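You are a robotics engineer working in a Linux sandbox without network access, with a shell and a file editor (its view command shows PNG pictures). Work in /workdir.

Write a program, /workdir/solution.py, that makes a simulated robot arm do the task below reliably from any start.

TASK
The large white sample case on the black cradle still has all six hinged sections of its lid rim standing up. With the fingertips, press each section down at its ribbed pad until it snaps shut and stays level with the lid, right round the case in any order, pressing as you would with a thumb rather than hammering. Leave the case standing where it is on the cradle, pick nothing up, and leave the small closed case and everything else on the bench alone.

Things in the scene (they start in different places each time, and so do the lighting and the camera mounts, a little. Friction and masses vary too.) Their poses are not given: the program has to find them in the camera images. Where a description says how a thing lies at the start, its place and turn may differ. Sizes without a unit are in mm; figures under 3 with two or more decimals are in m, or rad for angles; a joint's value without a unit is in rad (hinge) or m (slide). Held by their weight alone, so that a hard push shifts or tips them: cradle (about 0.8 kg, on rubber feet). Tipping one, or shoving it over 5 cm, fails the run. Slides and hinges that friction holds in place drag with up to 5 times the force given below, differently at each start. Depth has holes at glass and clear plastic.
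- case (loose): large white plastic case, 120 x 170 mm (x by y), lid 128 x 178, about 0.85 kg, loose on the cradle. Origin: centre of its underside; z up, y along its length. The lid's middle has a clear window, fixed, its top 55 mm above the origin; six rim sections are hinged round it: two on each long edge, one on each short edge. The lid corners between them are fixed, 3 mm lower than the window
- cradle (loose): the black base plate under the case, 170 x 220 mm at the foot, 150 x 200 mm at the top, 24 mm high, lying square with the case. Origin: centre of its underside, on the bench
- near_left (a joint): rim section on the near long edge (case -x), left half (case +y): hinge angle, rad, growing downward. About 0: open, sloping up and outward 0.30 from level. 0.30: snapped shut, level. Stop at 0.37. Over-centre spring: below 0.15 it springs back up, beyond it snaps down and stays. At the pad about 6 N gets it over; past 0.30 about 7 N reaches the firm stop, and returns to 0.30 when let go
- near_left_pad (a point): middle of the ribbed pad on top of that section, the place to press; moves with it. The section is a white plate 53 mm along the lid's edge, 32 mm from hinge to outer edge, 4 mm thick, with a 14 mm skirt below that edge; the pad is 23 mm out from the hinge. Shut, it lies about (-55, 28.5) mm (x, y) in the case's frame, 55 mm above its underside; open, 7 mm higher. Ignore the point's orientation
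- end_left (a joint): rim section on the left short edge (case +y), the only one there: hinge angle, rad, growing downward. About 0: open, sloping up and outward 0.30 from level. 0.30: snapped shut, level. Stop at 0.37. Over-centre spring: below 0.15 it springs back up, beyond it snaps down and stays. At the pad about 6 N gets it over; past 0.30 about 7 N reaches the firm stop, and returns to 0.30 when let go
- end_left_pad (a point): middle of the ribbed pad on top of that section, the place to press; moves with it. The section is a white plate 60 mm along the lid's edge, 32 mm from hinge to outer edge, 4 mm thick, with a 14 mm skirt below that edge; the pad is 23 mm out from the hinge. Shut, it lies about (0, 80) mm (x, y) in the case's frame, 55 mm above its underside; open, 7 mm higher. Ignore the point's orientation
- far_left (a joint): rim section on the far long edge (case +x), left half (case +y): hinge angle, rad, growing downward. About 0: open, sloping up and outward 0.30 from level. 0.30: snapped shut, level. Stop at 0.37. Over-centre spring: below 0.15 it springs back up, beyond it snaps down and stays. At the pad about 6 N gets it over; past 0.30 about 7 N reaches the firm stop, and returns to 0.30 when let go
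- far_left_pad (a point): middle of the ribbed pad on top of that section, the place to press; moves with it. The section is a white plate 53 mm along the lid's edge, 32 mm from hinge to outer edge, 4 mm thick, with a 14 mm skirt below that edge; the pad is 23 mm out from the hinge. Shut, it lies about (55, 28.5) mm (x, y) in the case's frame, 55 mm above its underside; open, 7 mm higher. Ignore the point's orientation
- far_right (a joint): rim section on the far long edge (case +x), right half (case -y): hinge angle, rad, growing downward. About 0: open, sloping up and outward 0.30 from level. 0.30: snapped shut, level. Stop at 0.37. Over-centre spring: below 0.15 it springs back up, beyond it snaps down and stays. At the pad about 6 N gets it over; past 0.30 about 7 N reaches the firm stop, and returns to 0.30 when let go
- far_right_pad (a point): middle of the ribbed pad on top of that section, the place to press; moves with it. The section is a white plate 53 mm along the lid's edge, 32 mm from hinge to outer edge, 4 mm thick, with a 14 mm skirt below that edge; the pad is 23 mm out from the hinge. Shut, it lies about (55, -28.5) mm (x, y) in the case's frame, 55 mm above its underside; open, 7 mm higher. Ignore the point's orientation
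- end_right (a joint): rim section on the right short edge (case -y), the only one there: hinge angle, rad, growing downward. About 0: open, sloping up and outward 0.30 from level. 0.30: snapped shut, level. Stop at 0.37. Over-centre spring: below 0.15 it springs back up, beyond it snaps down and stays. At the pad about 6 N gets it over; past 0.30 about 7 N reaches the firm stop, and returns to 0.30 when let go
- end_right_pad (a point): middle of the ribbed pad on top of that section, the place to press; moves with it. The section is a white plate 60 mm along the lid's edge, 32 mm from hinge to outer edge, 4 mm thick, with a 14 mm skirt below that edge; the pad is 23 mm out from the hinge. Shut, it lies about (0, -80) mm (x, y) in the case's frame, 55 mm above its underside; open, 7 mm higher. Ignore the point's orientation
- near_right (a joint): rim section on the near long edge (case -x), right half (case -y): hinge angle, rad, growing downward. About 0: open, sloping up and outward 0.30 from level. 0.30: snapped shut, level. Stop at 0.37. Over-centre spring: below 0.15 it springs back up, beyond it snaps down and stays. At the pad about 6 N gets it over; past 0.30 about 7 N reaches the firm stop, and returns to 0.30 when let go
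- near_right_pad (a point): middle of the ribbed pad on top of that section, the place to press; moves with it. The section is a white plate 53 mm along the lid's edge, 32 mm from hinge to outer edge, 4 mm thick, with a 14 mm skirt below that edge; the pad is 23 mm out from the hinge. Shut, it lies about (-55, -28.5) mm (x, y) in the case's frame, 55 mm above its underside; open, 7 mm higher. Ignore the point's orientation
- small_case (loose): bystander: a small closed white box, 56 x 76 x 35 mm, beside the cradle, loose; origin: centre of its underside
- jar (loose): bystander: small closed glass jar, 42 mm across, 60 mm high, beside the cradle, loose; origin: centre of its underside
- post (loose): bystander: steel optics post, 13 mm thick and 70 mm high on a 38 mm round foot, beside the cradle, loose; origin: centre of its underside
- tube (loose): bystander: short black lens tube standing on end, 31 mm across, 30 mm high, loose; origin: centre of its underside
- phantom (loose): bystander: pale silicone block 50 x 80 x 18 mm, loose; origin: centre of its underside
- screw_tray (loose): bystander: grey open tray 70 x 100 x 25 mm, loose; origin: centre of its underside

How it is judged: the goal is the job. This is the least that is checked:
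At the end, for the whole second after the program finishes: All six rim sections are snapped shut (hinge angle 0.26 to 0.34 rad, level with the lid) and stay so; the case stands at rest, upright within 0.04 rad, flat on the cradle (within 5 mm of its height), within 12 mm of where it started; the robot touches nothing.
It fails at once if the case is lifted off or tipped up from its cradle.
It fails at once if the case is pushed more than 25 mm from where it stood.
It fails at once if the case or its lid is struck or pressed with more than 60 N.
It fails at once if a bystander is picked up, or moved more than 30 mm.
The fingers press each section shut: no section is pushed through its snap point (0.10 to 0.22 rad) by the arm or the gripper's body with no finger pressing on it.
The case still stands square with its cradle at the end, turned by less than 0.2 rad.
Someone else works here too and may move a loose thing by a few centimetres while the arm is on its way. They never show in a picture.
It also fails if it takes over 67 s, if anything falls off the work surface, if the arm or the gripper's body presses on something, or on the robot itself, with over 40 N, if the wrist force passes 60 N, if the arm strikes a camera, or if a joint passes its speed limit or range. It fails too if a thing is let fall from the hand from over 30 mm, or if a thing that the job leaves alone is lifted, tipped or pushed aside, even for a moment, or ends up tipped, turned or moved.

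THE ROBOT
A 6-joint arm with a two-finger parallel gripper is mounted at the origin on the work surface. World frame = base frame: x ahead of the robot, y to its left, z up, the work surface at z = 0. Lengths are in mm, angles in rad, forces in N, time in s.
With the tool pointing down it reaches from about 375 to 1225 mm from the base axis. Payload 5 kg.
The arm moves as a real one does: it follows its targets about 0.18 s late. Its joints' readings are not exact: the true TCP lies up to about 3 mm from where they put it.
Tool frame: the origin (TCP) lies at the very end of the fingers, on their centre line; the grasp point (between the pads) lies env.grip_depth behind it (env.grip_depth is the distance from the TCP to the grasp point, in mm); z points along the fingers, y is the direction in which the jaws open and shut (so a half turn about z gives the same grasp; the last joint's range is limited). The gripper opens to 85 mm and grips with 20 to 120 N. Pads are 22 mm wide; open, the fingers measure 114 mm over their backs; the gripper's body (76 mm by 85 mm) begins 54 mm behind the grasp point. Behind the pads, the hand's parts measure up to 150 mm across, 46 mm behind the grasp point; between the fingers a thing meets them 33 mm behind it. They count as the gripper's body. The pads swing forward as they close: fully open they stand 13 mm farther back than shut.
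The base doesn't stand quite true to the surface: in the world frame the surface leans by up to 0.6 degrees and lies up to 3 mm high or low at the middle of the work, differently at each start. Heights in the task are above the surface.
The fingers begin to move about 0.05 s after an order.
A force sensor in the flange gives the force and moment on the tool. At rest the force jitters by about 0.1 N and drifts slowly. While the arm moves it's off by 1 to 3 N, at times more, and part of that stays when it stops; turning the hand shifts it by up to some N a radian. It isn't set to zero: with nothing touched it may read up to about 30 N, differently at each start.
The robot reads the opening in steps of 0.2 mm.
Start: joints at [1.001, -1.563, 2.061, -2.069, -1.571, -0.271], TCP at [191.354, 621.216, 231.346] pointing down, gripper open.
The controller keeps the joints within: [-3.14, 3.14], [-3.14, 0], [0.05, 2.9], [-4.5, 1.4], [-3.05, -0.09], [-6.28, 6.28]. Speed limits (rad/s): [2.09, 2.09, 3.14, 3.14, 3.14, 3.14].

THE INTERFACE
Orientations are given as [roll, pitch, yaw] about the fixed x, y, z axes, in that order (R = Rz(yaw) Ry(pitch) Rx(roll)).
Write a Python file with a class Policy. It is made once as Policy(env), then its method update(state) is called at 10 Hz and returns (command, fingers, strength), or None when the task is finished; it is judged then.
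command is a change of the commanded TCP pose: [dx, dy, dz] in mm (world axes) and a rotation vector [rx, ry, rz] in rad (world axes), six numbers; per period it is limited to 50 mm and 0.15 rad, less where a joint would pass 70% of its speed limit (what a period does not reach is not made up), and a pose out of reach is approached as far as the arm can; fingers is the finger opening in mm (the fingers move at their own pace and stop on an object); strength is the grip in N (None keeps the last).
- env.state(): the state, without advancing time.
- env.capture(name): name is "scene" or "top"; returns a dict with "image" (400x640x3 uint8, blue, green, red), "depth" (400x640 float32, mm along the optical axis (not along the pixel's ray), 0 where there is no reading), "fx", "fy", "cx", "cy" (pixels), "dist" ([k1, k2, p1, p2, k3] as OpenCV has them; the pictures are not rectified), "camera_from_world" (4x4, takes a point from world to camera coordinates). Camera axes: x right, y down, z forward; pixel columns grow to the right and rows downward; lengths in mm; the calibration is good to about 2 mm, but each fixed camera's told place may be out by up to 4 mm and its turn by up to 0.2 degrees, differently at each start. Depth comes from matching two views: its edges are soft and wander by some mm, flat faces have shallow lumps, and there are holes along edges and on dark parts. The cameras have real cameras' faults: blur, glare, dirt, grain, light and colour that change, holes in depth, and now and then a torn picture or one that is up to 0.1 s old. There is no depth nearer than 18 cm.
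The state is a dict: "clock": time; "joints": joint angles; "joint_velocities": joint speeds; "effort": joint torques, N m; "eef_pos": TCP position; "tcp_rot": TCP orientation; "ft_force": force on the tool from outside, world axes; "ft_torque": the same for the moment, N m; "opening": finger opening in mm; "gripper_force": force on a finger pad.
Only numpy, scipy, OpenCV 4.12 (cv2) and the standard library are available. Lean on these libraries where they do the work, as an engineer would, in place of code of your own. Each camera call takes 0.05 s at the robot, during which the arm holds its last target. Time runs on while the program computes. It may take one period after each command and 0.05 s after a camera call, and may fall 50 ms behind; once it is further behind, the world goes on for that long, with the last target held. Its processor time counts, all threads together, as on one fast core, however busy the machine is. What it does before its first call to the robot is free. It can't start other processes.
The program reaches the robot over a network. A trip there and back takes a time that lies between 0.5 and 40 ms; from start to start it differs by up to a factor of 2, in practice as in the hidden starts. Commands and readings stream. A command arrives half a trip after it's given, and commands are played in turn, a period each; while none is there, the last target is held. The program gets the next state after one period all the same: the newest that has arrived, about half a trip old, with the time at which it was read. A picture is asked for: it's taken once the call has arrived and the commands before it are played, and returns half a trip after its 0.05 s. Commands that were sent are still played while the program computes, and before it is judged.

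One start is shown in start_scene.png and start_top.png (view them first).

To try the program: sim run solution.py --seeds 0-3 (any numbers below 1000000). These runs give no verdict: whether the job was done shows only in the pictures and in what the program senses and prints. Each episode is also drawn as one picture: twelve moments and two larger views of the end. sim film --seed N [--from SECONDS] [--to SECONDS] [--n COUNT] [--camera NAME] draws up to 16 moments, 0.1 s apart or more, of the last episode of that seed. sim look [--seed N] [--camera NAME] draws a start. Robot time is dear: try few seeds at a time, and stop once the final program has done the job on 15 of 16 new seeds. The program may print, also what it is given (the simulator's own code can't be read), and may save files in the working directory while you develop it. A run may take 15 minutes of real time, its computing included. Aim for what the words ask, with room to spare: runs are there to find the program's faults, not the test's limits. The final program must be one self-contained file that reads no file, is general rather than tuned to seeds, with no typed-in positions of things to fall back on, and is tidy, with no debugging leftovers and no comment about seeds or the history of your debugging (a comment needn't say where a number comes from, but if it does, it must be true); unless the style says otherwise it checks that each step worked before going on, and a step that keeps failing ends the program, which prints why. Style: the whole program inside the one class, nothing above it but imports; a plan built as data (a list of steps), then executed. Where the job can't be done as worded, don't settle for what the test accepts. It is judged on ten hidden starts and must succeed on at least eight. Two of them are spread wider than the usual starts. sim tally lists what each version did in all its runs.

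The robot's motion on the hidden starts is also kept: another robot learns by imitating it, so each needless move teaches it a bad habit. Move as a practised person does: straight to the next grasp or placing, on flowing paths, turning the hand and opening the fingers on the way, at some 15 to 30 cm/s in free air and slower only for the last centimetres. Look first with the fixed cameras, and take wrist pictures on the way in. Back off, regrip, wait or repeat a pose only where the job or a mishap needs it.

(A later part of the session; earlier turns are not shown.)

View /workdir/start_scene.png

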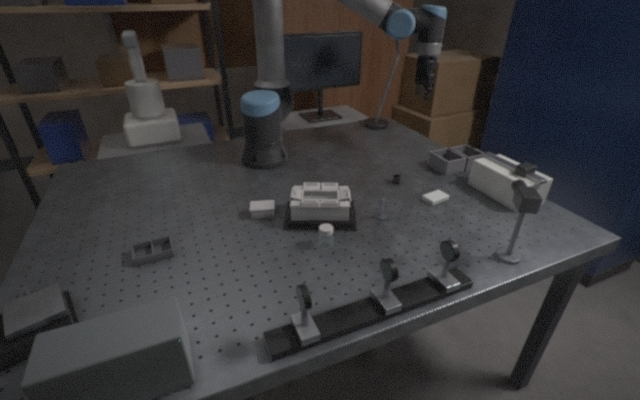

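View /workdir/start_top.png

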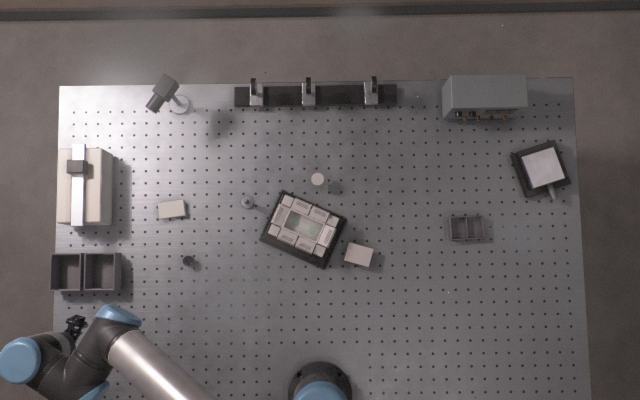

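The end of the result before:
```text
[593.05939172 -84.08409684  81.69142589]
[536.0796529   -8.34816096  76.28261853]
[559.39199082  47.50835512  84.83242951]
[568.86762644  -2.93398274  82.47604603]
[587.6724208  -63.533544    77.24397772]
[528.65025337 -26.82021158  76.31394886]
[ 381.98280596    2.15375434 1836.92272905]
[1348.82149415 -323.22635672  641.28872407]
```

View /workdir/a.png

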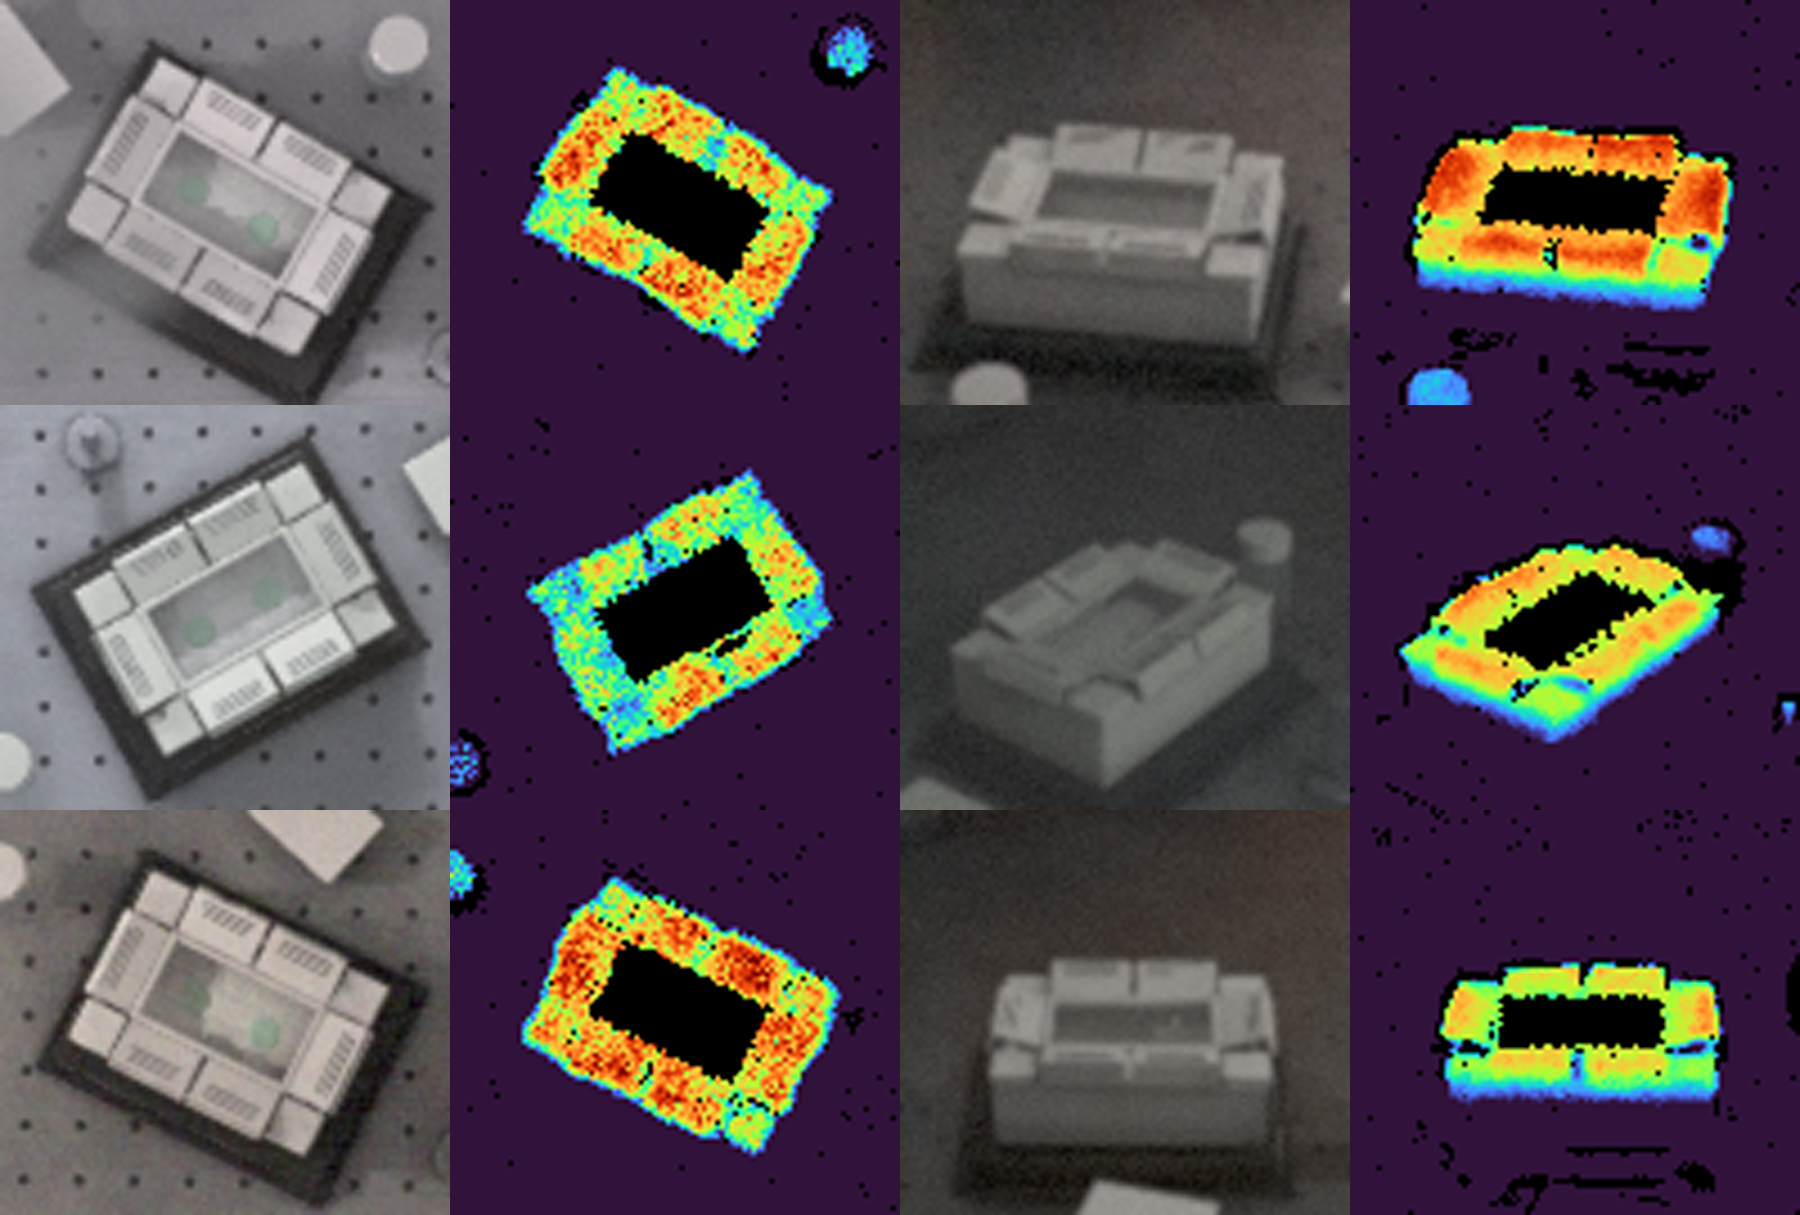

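```bash
cd /workdir; cat > vis.py <<'E'
import cv2
import numpy as np
from scipy import ndimage, optimize
from scipy.spatial.transform import Rotation

class V:
    LID = np.array([64.0, 89.0]); WINDOW=np.array([26.,51.]); LID_HEIGHT=79.
    def __init__(s): s.rays={}
    def cloud(s,name,shot):
        if name not in s.rays:
            h,w=shot['depth'].shape
            K=np.array([[shot['fx'],0,shot['cx']],[0,shot['fy'],shot['cy']],[0,0,1]])
            px=np.dstack(np.meshgrid(np.arange(w),np.arange(h))).astype(np.float32)
            r=cv2.undistortPoints(px.reshape(-1,1,2),K,shot['dist']).reshape(-1,2)
            s.rays[name]=np.c_[r,np.ones(len(r),np.float32)]
        d=shot['depth'].ravel(); ok=d>0
        T=np.linalg.inv(shot['camera_from_world'])
        return (s.rays[name][ok]*d[ok,None])@T[:3,:3].T+T[:3,3]
    def bench(s,p):
        p=p[::7]; r=np.hypot(p[:,0],p[:,1]); p=p[(abs(p[:,2])<25)&(r>200)&(r<900)]
        A=np.c_[p[:,:2],np.ones(len(p))]
        return optimize.least_squares(lambda c:A@c-p[:,2],np.zeros(3),jac=lambda c:A.copy(),loss='cauchy',f_scale=3,x_scale='jac').x
    def local(s,xy,pose):
        c,n=np.cos(pose[2]),np.sin(pose[2]); return (xy-pose[:2])@np.array([[c,-n],[n,c]])
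    def ring(s,q):
        a=abs(q); return np.maximum((a-s.LID).max(-1),(s.WINDOW-a).min(-1))
    def fit(s,xy,pose):
        xy=xy[s.ring(s.local(xy,pose))<15]
        return optimize.least_squares(lambda p:np.maximum(s.ring(s.local(xy,p))+3,0),pose,loss='soft_l1',f_scale=2,x_scale=[1,1,.01]).x
    def outline(s,shot,pose,z):
        g=cv2.GaussianBlur(cv2.cvtColor(shot['image'],cv2.COLOR_BGR2GRAY).astype('f4'),(0,0),.7)
        K=np.array([[shot['fx'],0,shot['cx']],[0,shot['fy'],shot['cy']],[0,0,1]]);T=shot['camera_from_world']
        P=[];N=[]
        for ax,half in((0,55),(1,30)):
            for sg in(-1,1):
                for t in np.arange(-s.LID[1-ax]+4,s.LID[1-ax]-3,5):
                    p=np.zeros(3);p[ax]=sg*s.LID[ax];p[1-ax]=t;p[2]=z+(6 if abs(t)<half else -3);P.append(p);N.append(np.eye(3)[ax]*sg)
        P=np.array(P);N=np.array(N);Q=np.r_[P-2*N,P+2*N]
        def f(p):
            w=Rotation.from_euler('z',p[2]).apply(Q)+[p[0],p[1],0]
            uv=cv2.projectPoints(w@T[:3,:3].T+T[:3,3],np.zeros(3),np.zeros(3),K,shot['dist'])[0][:,0]
            v=ndimage.map_coordinates(g,uv.T[::-1],order=1).reshape(2,-1);return (v[1]-v[0]).mean()
        return optimize.minimize(f,pose,method='Nelder-Mead',options=dict(initial_simplex=pose+np.r_[[[0,0,0]],np.diag([2,2,.03])],xatol=.01,fatol=.01)).x
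if __name__=='__main__':
    import pickle
    np.set_printoptions(precision=3,suppress=True,linewidth=150)
    rows=[]
    for i in range(6):
        D=pickle.load(open(f'data/s{i}.pkl','rb'));v=V();row=[]
        for n in('top','scene'):
            im=np.zeros((440,320,3),'u1');im2=np.zeros((440,320,3),'u1')
            for sh in D[n]:
                p=v.cloud(n,sh);b=v.bench(p);h=p[:,2]-p[:,:2]@b[:2]-b[2]
                m=(h>68)&(h<100)&(abs(p[:,0]-570)<200)&(abs(p[:,1])<250);xy=p[m,:2]
                if n=='top':
                    c=np.median(xy,0);k=xy[np.hypot(*(xy-c).T)<115];e=np.linalg.eigh(np.cov(k.T))[1][:,0];pose=np.r_[k.mean(0),np.arctan(e[1]/e[0])]
                f=v.fit(xy,pose)
                if n=='top': ref=v.outline(sh,f,79+b@[f[0],f[1],1])
                print(i,n,ref,f-ref,'tilt',b[:2]*1000,'z',round(b@[f[0],f[1],1],1))
                q=v.local(p[:,:2],f);m=(abs(q[:,0])<79)&(abs(q[:,1])<109)&(h>40)
                o=np.argsort(h[m]);qq=q[m][o];hh=h[m][o]
                col=cv2.applyColorMap(np.clip((hh-60)*7,0,255).astype('u1'),cv2.COLORMAP_TURBO)[:,0]
                for a,c,z in zip(qq,col,hh):
                    cv2.circle(im,(int(160+2*a[0]),int(220+2*a[1])),1,c.tolist(),-1)
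                    if 8<abs(a[1])<48: im2[int(200-(z-40)*3),int(160+2*a[0])]=255
                    if abs(a[0])<22: im2[int(420-(z-40)*3),int(160+1.45*a[1])]=255
                for y0 in(200,420): im2[y0-39*3,::3]=(0,0,255)
            row+=[im,im2]
        rows.append(np.hstack(row))
    cv2.imwrite('a.png',np.vstack(rows[:3]))
E
python3 vis.py
```

View /workdir/a.png

```text
0 top [594.619 -82.471  -0.538] [ 1.584 -1.393  0.003] tilt [2.446 6.3  ] z 3.7
0 top [594.593 -82.488  -0.537] [ 0.477 -1.632  0.008] tilt [2.51 6.67] z 3.8
0 top [594.658 -82.514  -0.538] [ 0.737 -1.638  0.004] tilt [1.079 6.887] z 3.4
0 scene [594.658 -82.514  -0.538] [-2.996 -4.189 -0.011] tilt [-3.551  8.182] z 6.8
0 scene [594.658 -82.514  -0.538] [-2.487 -4.675  0.017] tilt [-3.422  8.157] z 6.8
0 scene [594.658 -82.514  -0.538] [-2.7   -3.829  0.012] tilt [-3.282  8.274] z 6.9
1 top [540.882 -10.513   0.492] [-2.325 -0.273 -0.001] tilt [-9.438  2.305] z -3.7
1 top [540.849 -10.511   0.492] [-1.654 -1.294  0.006] tilt [-9.43   2.481] z -3.4
1 top [540.868 -10.52    0.492] [-2.028 -1.045  0.013] tilt [-9.605  3.061] z -3.5
1 scene [540.868 -10.52    0.492] [ 10.646 -11.936  -0.005] tilt [-8.018  0.346] z 1.3
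1 scene [540.868 -10.52    0.492] [ 10.019 -12.038  -0.011] tilt [-7.998  0.376] z 1.4
1 scene [540.868 -10.52    0.492] [  9.7   -12.163   0.005] tilt [-7.982  0.186] z 1.4
2 top [562.676  49.316  -0.454] [-0.825 -1.673  0.015] tilt [4.775 7.069] z 7.8
2 top [562.642  49.309  -0.454] [-0.606 -2.294  0.009] tilt [4.999 7.444] z 7.8
2 top [562.613  49.327  -0.455] [ 0.587 -2.071  0.004] tilt [4.812 7.296] z 7.9
2 scene [562.613  49.327  -0.455] [-2.641 -0.028  0.005] tilt [1.189 9.728] z -1.0
2 scene [562.613  49.327  -0.455] [-1.632 -0.598  0.001] tilt [1.485 9.74 ] z -1.0
2 scene [562.613  49.327  -0.455] [-2.528  0.715  0.011] tilt [0.851 9.53 ] z -1.0
3 top [568.722  -3.341   0.089] [ 0.849 -1.442  0.002] tilt [11.644  0.416] z 6.0
3 top [568.747  -3.368   0.091] [-0.236 -0.81  -0.014] tilt [11.799  0.295] z 6.1
3 top [568.807  -3.362   0.091] [ 0.02  -1.311 -0.033] tilt [12.275  0.716] z 5.8
3 scene [568.807  -3.362   0.091] [ 1.912  1.079 -0.006] tilt [11.414  1.84 ] z -4.2
3 scene [568.807  -3.362   0.091] [ 2.33   1.32  -0.016] tilt [11.035  1.945] z -4.2
3 scene [568.807  -3.362   0.091] [ 2.478  0.863 -0.013] tilt [10.935  1.744] z -4.1
4 top [589.199 -63.223  -0.466] [ 0.089 -1.315 -0.013] tilt [-5.097 -0.152] z -3.8
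4 top [589.14  -63.212  -0.467] [ 0.381 -0.628  0.013] tilt [-5.755 -0.523] z -4.1
4 top [589.182 -63.211  -0.466] [ 0.589 -0.98  -0.017] tilt [-5.903 -0.734] z -3.7
4 scene [589.182 -63.211  -0.466] [ 0.81  -6.224 -0.008] tilt [-8.308 -2.311] z 7.1
4 scene [589.182 -63.211  -0.466] [ 0.029 -5.833 -0.015] tilt [-8.788 -2.212] z 7.1
4 scene [589.182 -63.211  -0.466] [ 0.003 -7.495  0.025] tilt [-8.422 -2.234] z 7.2
5 top [531.056 -22.067  -0.239] [-2.231 -1.375  0.01 ] tilt [0.235 9.208] z -2.7
5 top [531.056 -22.064  -0.239] [-1.713 -0.227  0.013] tilt [0.318 8.842] z -2.7
5 top [531.02  -22.066  -0.239] [-1.842  0.14   0.015] tilt [-0.104  9.359] z -2.5
5 scene [531.02  -22.066  -0.239] [ 4.91  -6.337  0.025] tilt [-1.344  6.378] z 2.1
5 scene [531.02  -22.066  -0.239] [ 4.634 -6.849  0.001] tilt [-1.426  6.378] z 2.1
5 scene [531.02  -22.066  -0.239] [ 4.861 -7.037 -0.013] tilt [-1.479  6.466] z 2.1
```

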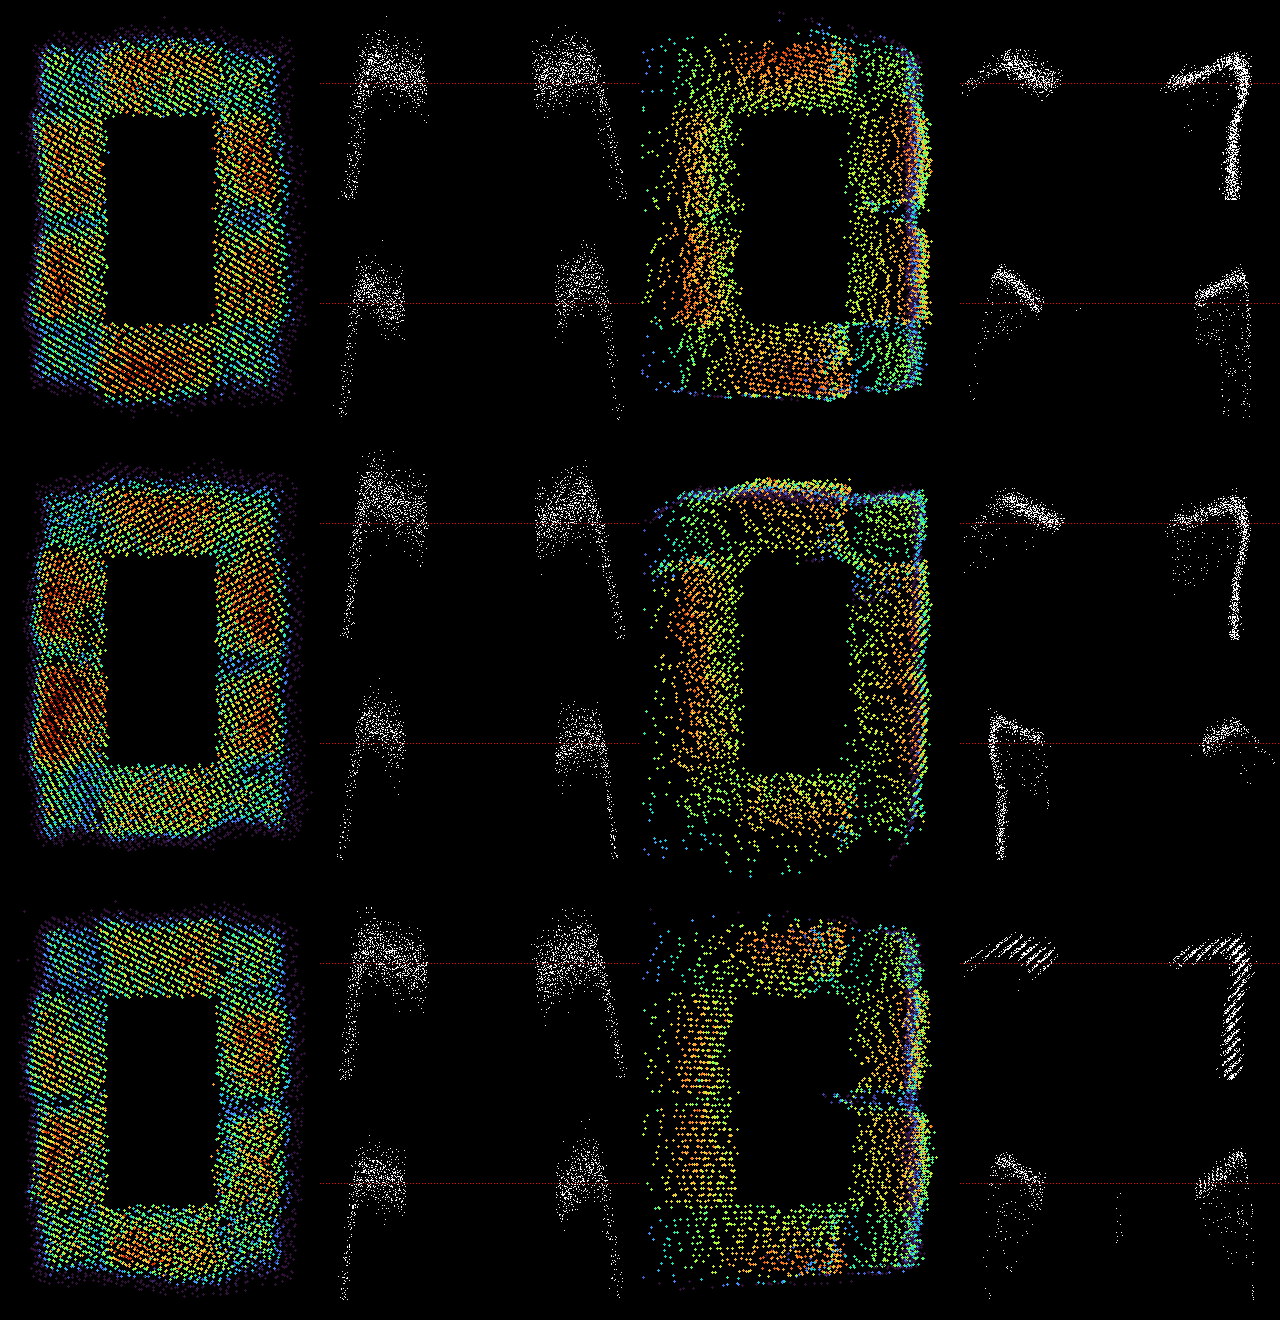

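```bash
cd /workdir; sed '/^if __name__/,$d' vis.py > exp.py; cat >> exp.py <<'E'
import pickle
class Policy(V):
    def __init__(s,env):
        s.rays={};s.env=env;s.st=env.state();s.cmd=s.st['eef_pos'].copy();s.log=[];s.shots=[];s.g=s.run()
    def snap(s,tag):
        s.shots.append((tag,s.env.state(),s.env.capture('scene'),s.env.capture('top')))
    def go(s,p,dyaw=0,v=200):
        a=s.cmd.copy();n=max(4,int(np.linalg.norm(p-a)/v*15));w=(1-np.cos(np.linspace(0,np.pi,n+1)))/2
        for d in np.diff(w): yield np.r_[(p-a)*d,0,0,dyaw*d]
    def run(s):
        E=[];Z=[]
        s.snap('start')
        for n in('top','scene'):
            sh=s.env.capture(n)
            p=s.cloud(n,sh);b=s.bench(p);h=p[:,2]-p[:,:2]@b[:2]-b[2]
            m=(h>68)&(h<100)&(abs(p[:,0]-570)<200)&(abs(p[:,1])<250);xy=p[m,:2]
            if n=='top':
                c=np.median(xy,0);k=xy[np.hypot(*(xy-c).T)<115];e=np.linalg.eigh(np.cov(k.T))[1][:,0];pose=np.r_[k.mean(0),np.arctan(e[1]/e[0])]
            f=s.fit(xy,pose)
            if n=='top': f=s.outline(sh,f,79+b@[f[0],f[1],1])
            E.append(f)
        pose=np.mean(E,0);pose[2]=E[0][2];print(E)
        R=Rotation.from_euler('z',pose[2]);dy=pose[2]+np.pi/2-s.st['tcp_rot'][2]
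        for k,q in enumerate([(0,77),(53,28.5),(53,-28.5),(0,-77),(-53,-28.5),(-53,28.5)]):
            p=R.apply([*q,105])+[*pose[:2],0]
            if k==0: yield from s.go(p+[0,0,30],dy)
            yield from s.go(p)
            for _ in range(4): yield np.zeros(6)
            s.snap(k)
            yield from s.go(p-[0,0,8])
            f0=s.st['ft_force'][2]
            while s.st['ft_force'][2]-f0<11 and s.cmd[2]>70: yield np.r_[0,0,-.7,0,0,0]
            yield from s.go(p)
        for _ in range(4): yield np.zeros(6)
        s.snap(6)
        pickle.dump((pose,s.log,s.shots),open('data/e_%d.pkl'%round(E[0][0]),'wb'))
    def update(s,st):
        s.st=st;s.log.append((st,s.cmd.copy()));c=next(s.g,None)
        if c is None:return None
        s.cmd+=c[:3];return c,0,40
E
sim run exp.py --seeds 1-2; ls data pics
```

```text
seed 1: ran (35.3 s, 0.05 s of it while the program computed)
  peaks (forces smoothed over 0.04 s; joint_speed as a share of its limit): {'wrist_N': 23.74, 'joint_speed': 0.22}
  printed:
    [array([ 5.40868355e+02, -1.05200308e+01,  4.91841575e-01]), array([ 5.51514027e+02, -2.24558933e+01,  4.86419101e-01])]
seed 2: ran (35.78 s)
  peaks (forces smoothed over 0.04 s; joint_speed as a share of its limit): {'wrist_N': 28.04, 'joint_speed': 0.19}
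  printed:
    [array([ 5.62612898e+02,  4.93274939e+01, -4.54504942e-01]), array([ 5.59971753e+02,  4.92990461e+01, -4.49915227e-01])]
seed 1 drawn, picture: /workdir/pics/film_8_1.png
seed 2 drawn, picture: /workdir/pics/film_8_2.png
2 run
data:
e_541.pkl
e_563.pkl
s0.pkl
s1.pkl
s2.pkl
s3.pkl
s4.pkl
s5.pkl

pics:
film_8_1.png
film_8_2.png
```

```bash
cd /workdir; cat > v2.py <<'E'
import numpy as np,cv2,pickle
np.set_printoptions(precision=2,suppress=True,linewidth=170)
rows=[]
for n in(541,563):
    pose,log,shots=pickle.load(open(f'data/e_{n}.pkl','rb'))
    f0=None;line=[]
    for st,c in log:
        z=st['eef_pos'][2]
        if z<95:
            if f0 is None:f0=st['ft_force'].copy()
            line.append('%.1f/%.1f:%.1f'%(c[2],z,st['ft_force'][2]-f0[2]))
        elif line: print(' '.join(line),'\n');line=[];f0=None
    for ci in(2,3):
        row=[]
        for sh in [shots[i] for i in(1,2,3,4,7)]:
            c=sh[ci];q=c['camera_from_world']@np.r_[pose[:2],80,1]; u=int(q[0]/q[2]*c['fx']+c['cx']); v=int(q[1]/q[2]*c['fy']+c['cy'])
            im=c['image'].copy()
            if ci==2: im=cv2.convertScaleAbs(im,alpha=1.7); im[c['depth']==0,2]=200
            row.append(cv2.resize(im[v-(120 if ci==2 else 50):v+45,u-55:u+55],None,fx=3,fy=3,interpolation=cv2.INTER_CUBIC))
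        rows.append(np.hstack(row))
cv2.imwrite('a.png',np.vstack(rows))
E
python3 v2.py
```

View /workdir/a.png

View /workdir/pics/film_8_1.png

```text
93.5/94.9:0.0 92.8/94.2:-0.6 92.1/93.5:-0.3 91.4/92.8:0.2 90.7/92.1:0.0 90.0/91.4:0.1 89.3/90.7:0.1 88.6/90.0:0.4 87.9/89.3:-0.0 87.2/88.6:3.4 86.5/87.9:5.9 85.8/87.3:7.6 85.1/86.6:9.0 84.4/86.0:9.9 83.7/85.3:8.8 83.0/84.6:5.8 82.3/83.8:-0.2 81.6/83.0:-0.4 80.9/82.3:0.2 80.2/81.6:-0.4 79.5/80.9:-0.4 78.8/80.2:0.2 78.1/79.5:4.6 77.4/78.9:10.8 81.4/78.6:13.5 91.2/80.0:-0.4 101.0/85.1:-0.8 105.0/92.7:0.2 

93.5/94.9:0.0 92.8/94.2:0.6 92.1/93.5:0.5 91.4/92.8:0.6 90.7/92.1:0.6 90.0/91.4:0.9 89.3/90.7:1.1 88.6/89.9:1.5 87.9/89.3:1.7 87.2/88.6:2.0 86.5/87.9:4.2 85.8/87.4:5.1 85.1/86.8:6.5 84.4/86.2:8.3 83.7/85.6:9.2 83.0/85.0:9.1 82.3/84.3:7.1 81.6/83.3:1.3 80.9/82.3:1.2 80.2/81.6:0.6 79.5/80.9:0.5 78.8/80.2:-0.1 78.1/79.5:-0.2 77.4/78.9:5.0 76.7/78.3:9.5 76.0/77.8:14.4 80.2/77.5:19.7 90.5/78.9:0.9 100.8/84.1:-0.6 105.0/92.0:0.7 

93.5/94.9:0.0 92.8/94.2:0.2 92.1/93.5:0.8 91.4/92.8:0.3 90.7/92.1:0.2 90.0/91.4:0.6 89.3/90.7:0.2 88.6/90.0:0.4 87.9/89.3:0.6 87.2/88.6:-0.5 86.5/87.9:1.8 85.8/87.4:3.5 85.1/86.8:4.7 84.4/86.2:6.4 83.7/85.6:7.8 83.0/84.9:7.1 82.3/84.2:5.5 81.6/83.3:0.5 80.9/82.3:0.7 80.2/81.6:0.7 79.5/80.9:0.5 78.8/80.2:-0.1 78.1/79.5:0.3 77.4/78.8:3.0 76.7/78.3:7.4 76.0/77.7:11.6 80.2/77.4:15.1 90.5/78.8:1.1 100.8/84.1:-1.6 105.0/92.0:-0.4 

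93.5/94.9:0.0 92.8/94.2:0.2 92.1/93.5:0.4 91.4/92.8:0.6 90.7/92.1:0.4 90.0/91.4:0.8 89.3/90.7:0.2 88.6/90.0:-0.1 87.9/89.3:-0.2 87.2/88.6:0.4 86.5/87.9:0.5 85.8/87.2:1.2 85.1/86.6:3.6 84.4/86.0:5.5 83.7/85.5:6.7 83.0/84.9:8.4 82.3/84.2:8.7 81.6/83.6:6.4 80.9/82.5:0.2 80.2/81.6:0.3 79.5/80.9:0.4 78.8/80.2:0.0 78.1/79.5:0.3 77.4/78.9:7.3 76.7/78.4:14.2 80.8/78.1:17.4 90.8/79.5:-1.2 100.9/84.6:-1.0 105.0/92.4:0.7 

93.5/94.9:0.0 92.8/94.2:-0.4 92.1/93.5:-0.3 91.4/92.8:-0.4 90.7/92.1:-0.6 90.0/91.4:-0.4 89.3/90.7:0.6 88.6/90.0:0.5 87.9/89.3:0.3 87.2/88.6:-0.2 86.5/87.9:0.0 85.8/87.2:2.4 85.1/86.6:4.1 84.4/85.9:7.3 83.7/85.3:8.7 83.0/84.6:9.1 82.3/83.9:6.3 81.6/83.1:0.9 80.9/82.3:-0.1 80.2/81.6:0.1 79.5/80.9:0.3 78.8/80.2:-0.1 78.1/79.5:4.0 77.4/78.9:10.8 76.7/78.4:17.6 80.8/78.2:20.6 90.8/79.6:-0.2 100.9/84.6:0.1 105.0/92.4:0.5 

93.5/94.9:0.0 92.8/94.2:0.4 92.1/93.5:-0.1 91.4/92.8:0.1 90.7/92.1:-0.0 90.0/91.4:0.5 89.3/90.6:0.3 88.6/90.0:0.8 87.9/89.3:0.2 87.2/88.6:0.4 86.5/87.9:2.4 85.8/87.2:6.1 85.1/86.6:7.5 84.4/85.9:10.6 83.7/85.3:10.6 83.0/84.6:10.0 82.3/83.8:4.0 81.6/83.0:0.7 80.9/82.3:0.8 80.2/81.6:0.5 79.5/80.9:1.0 78.8/80.2:1.9 78.1/79.6:7.8 77.4/79.0:13.7 81.4/78.6:16.2 91.2/80.0:0.4 101.0/85.1:-0.4 105.0/92.7:0.4 

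93.5/95.0:0.0 92.8/94.2:-0.2 92.1/93.5:0.2 91.4/92.8:0.8 90.7/92.1:0.1 90.0/91.4:-0.0 89.3/90.7:0.0 88.6/90.0:-0.4 87.9/89.3:-0.7 87.2/88.7:2.0 86.5/88.1:4.4 85.8/87.5:6.8 85.1/86.9:7.5 84.4/86.3:8.3 83.7/85.7:8.3 83.0/85.0:7.2 82.3/84.2:0.9 81.6/83.1:-0.0 80.9/82.3:-0.6 80.2/81.6:-0.2 79.5/80.9:-0.4 78.8/80.2:-0.1 78.1/79.6:2.6 77.4/79.0:7.4 76.7/78.5:12.7 80.8/78.1:15.1 90.8/79.3:0.9 100.9/84.0:-0.6 105.0/91.7:-0.6 

93.5/94.9:0.0 92.8/94.2:-0.0 92.1/93.5:0.4 91.4/92.8:0.1 90.7/92.1:-0.6 90.0/91.4:-0.6 89.3/90.7:-0.2 88.6/90.1:-0.2 87.9/89.3:-0.3 87.2/88.6:0.1 86.5/88.0:1.1 85.8/87.4:3.0 85.1/86.8:4.4 84.4/86.3:5.2 83.7/85.7:6.6 83.0/85.1:6.7 82.3/84.4:5.8 81.6/83.5:0.2 80.9/82.4:-0.0 80.2/81.6:-0.2 79.5/80.9:-1.0 78.8/80.2:-0.8 78.1/79.5:-0.8 77.4/78.9:3.7 76.7/78.4:9.0 76.0/77.9:13.3 80.2/77.6:21.0 90.5/78.8:4.5 100.8/83.5:-1.6 105.0/91.4:-0.1 

93.5/95.0:0.0 92.8/94.3:0.0 92.1/93.5:-0.2 91.4/92.8:-0.3 90.7/92.1:0.6 90.0/91.4:-0.5 89.3/90.7:-0.4 88.6/90.0:-0.7 87.9/89.3:-0.4 87.2/88.7:-0.5 86.5/87.9:-1.0 85.8/87.3:2.0 85.1/86.8:3.4 84.4/86.2:5.2 83.7/85.6:6.6 83.0/85.0:7.4 82.3/84.4:7.6 81.6/83.7:6.3 80.9/82.6:0.4 80.2/81.7:0.5 79.5/80.9:-0.2 78.8/80.2:-0.2 78.1/79.5:0.3 77.4/78.8:2.6 76.7/78.3:6.7 76.0/77.8:11.3 75.3/77.3:19.8 79.6/77.1:25.5 90.1/78.2:4.7 100.7/83.0:-2.0 105.0/91.1:-0.7 

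93.5/95.0:0.0 92.8/94.2:-0.2 92.1/93.5:0.3 91.4/92.8:0.2 90.7/92.1:0.2 90.0/91.4:0.1 89.3/90.7:-0.4 88.6/90.0:0.5 87.9/89.3:0.8 87.2/88.6:0.2 86.5/87.9:-0.0 85.8/87.2:-0.4 85.1/86.5:-0.4 84.4/85.9:2.4 83.7/85.3:5.0 83.0/84.6:7.6 82.3/84.1:9.4 81.6/83.4:10.0 80.9/82.8:8.3 80.2/81.9:0.6 79.5/81.0:0.6 78.8/80.2:0.7 78.1/79.5:0.4 77.4/78.8:0.6 76.7/78.3:9.5 76.0/77.8:16.7 80.2/77.5:20.6 90.5/78.7:-0.0 100.8/83.5:-1.0 105.0/91.4:-0.4 

93.5/95.0:0.0 92.8/94.2:0.3 92.1/93.5:-0.1 91.4/92.8:0.3 90.7/92.1:0.5 90.0/91.4:1.2 89.3/90.7:0.9 88.6/90.0:0.8 87.9/89.3:0.2 87.2/88.6:-0.1 86.5/87.9:0.5 85.8/87.2:2.4 85.1/86.6:4.9 84.4/85.9:7.2 83.7/85.2:9.5 83.0/84.6:9.2 82.3/83.9:7.6 81.6/83.1:1.5 80.9/82.3:0.7 80.2/81.6:1.0 79.5/80.9:0.9 78.8/80.2:0.5 78.1/79.5:0.7 77.4/78.8:3.5 76.7/78.3:9.2 76.0/77.7:15.1 80.2/77.3:20.6 90.5/78.6:2.9 100.8/83.5:0.5 105.0/91.4:2.0 

93.5/95.0:0.0 92.8/94.2:0.0 92.1/93.5:0.2 91.4/92.8:0.0 90.7/92.1:-0.3 90.0/91.4:-0.7 89.3/90.7:0.1 88.6/90.0:0.1 87.9/89.3:-0.2 87.2/88.6:-0.3 86.5/87.9:0.3 85.8/87.3:3.1 85.1/86.6:5.7 84.4/85.9:7.4 83.7/85.3:8.6 83.0/84.6:8.1 82.3/83.9:4.4 81.6/83.1:-0.2 80.9/82.3:0.0 80.2/81.6:-0.0 79.5/80.9:0.3 78.8/80.2:-0.3 78.1/79.5:-0.0 77.4/78.9:5.3 76.7/78.4:10.9 80.8/78.0:14.8 90.8/79.2:1.8 100.9/84.0:-1.0 105.0/91.7:-0.4
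```

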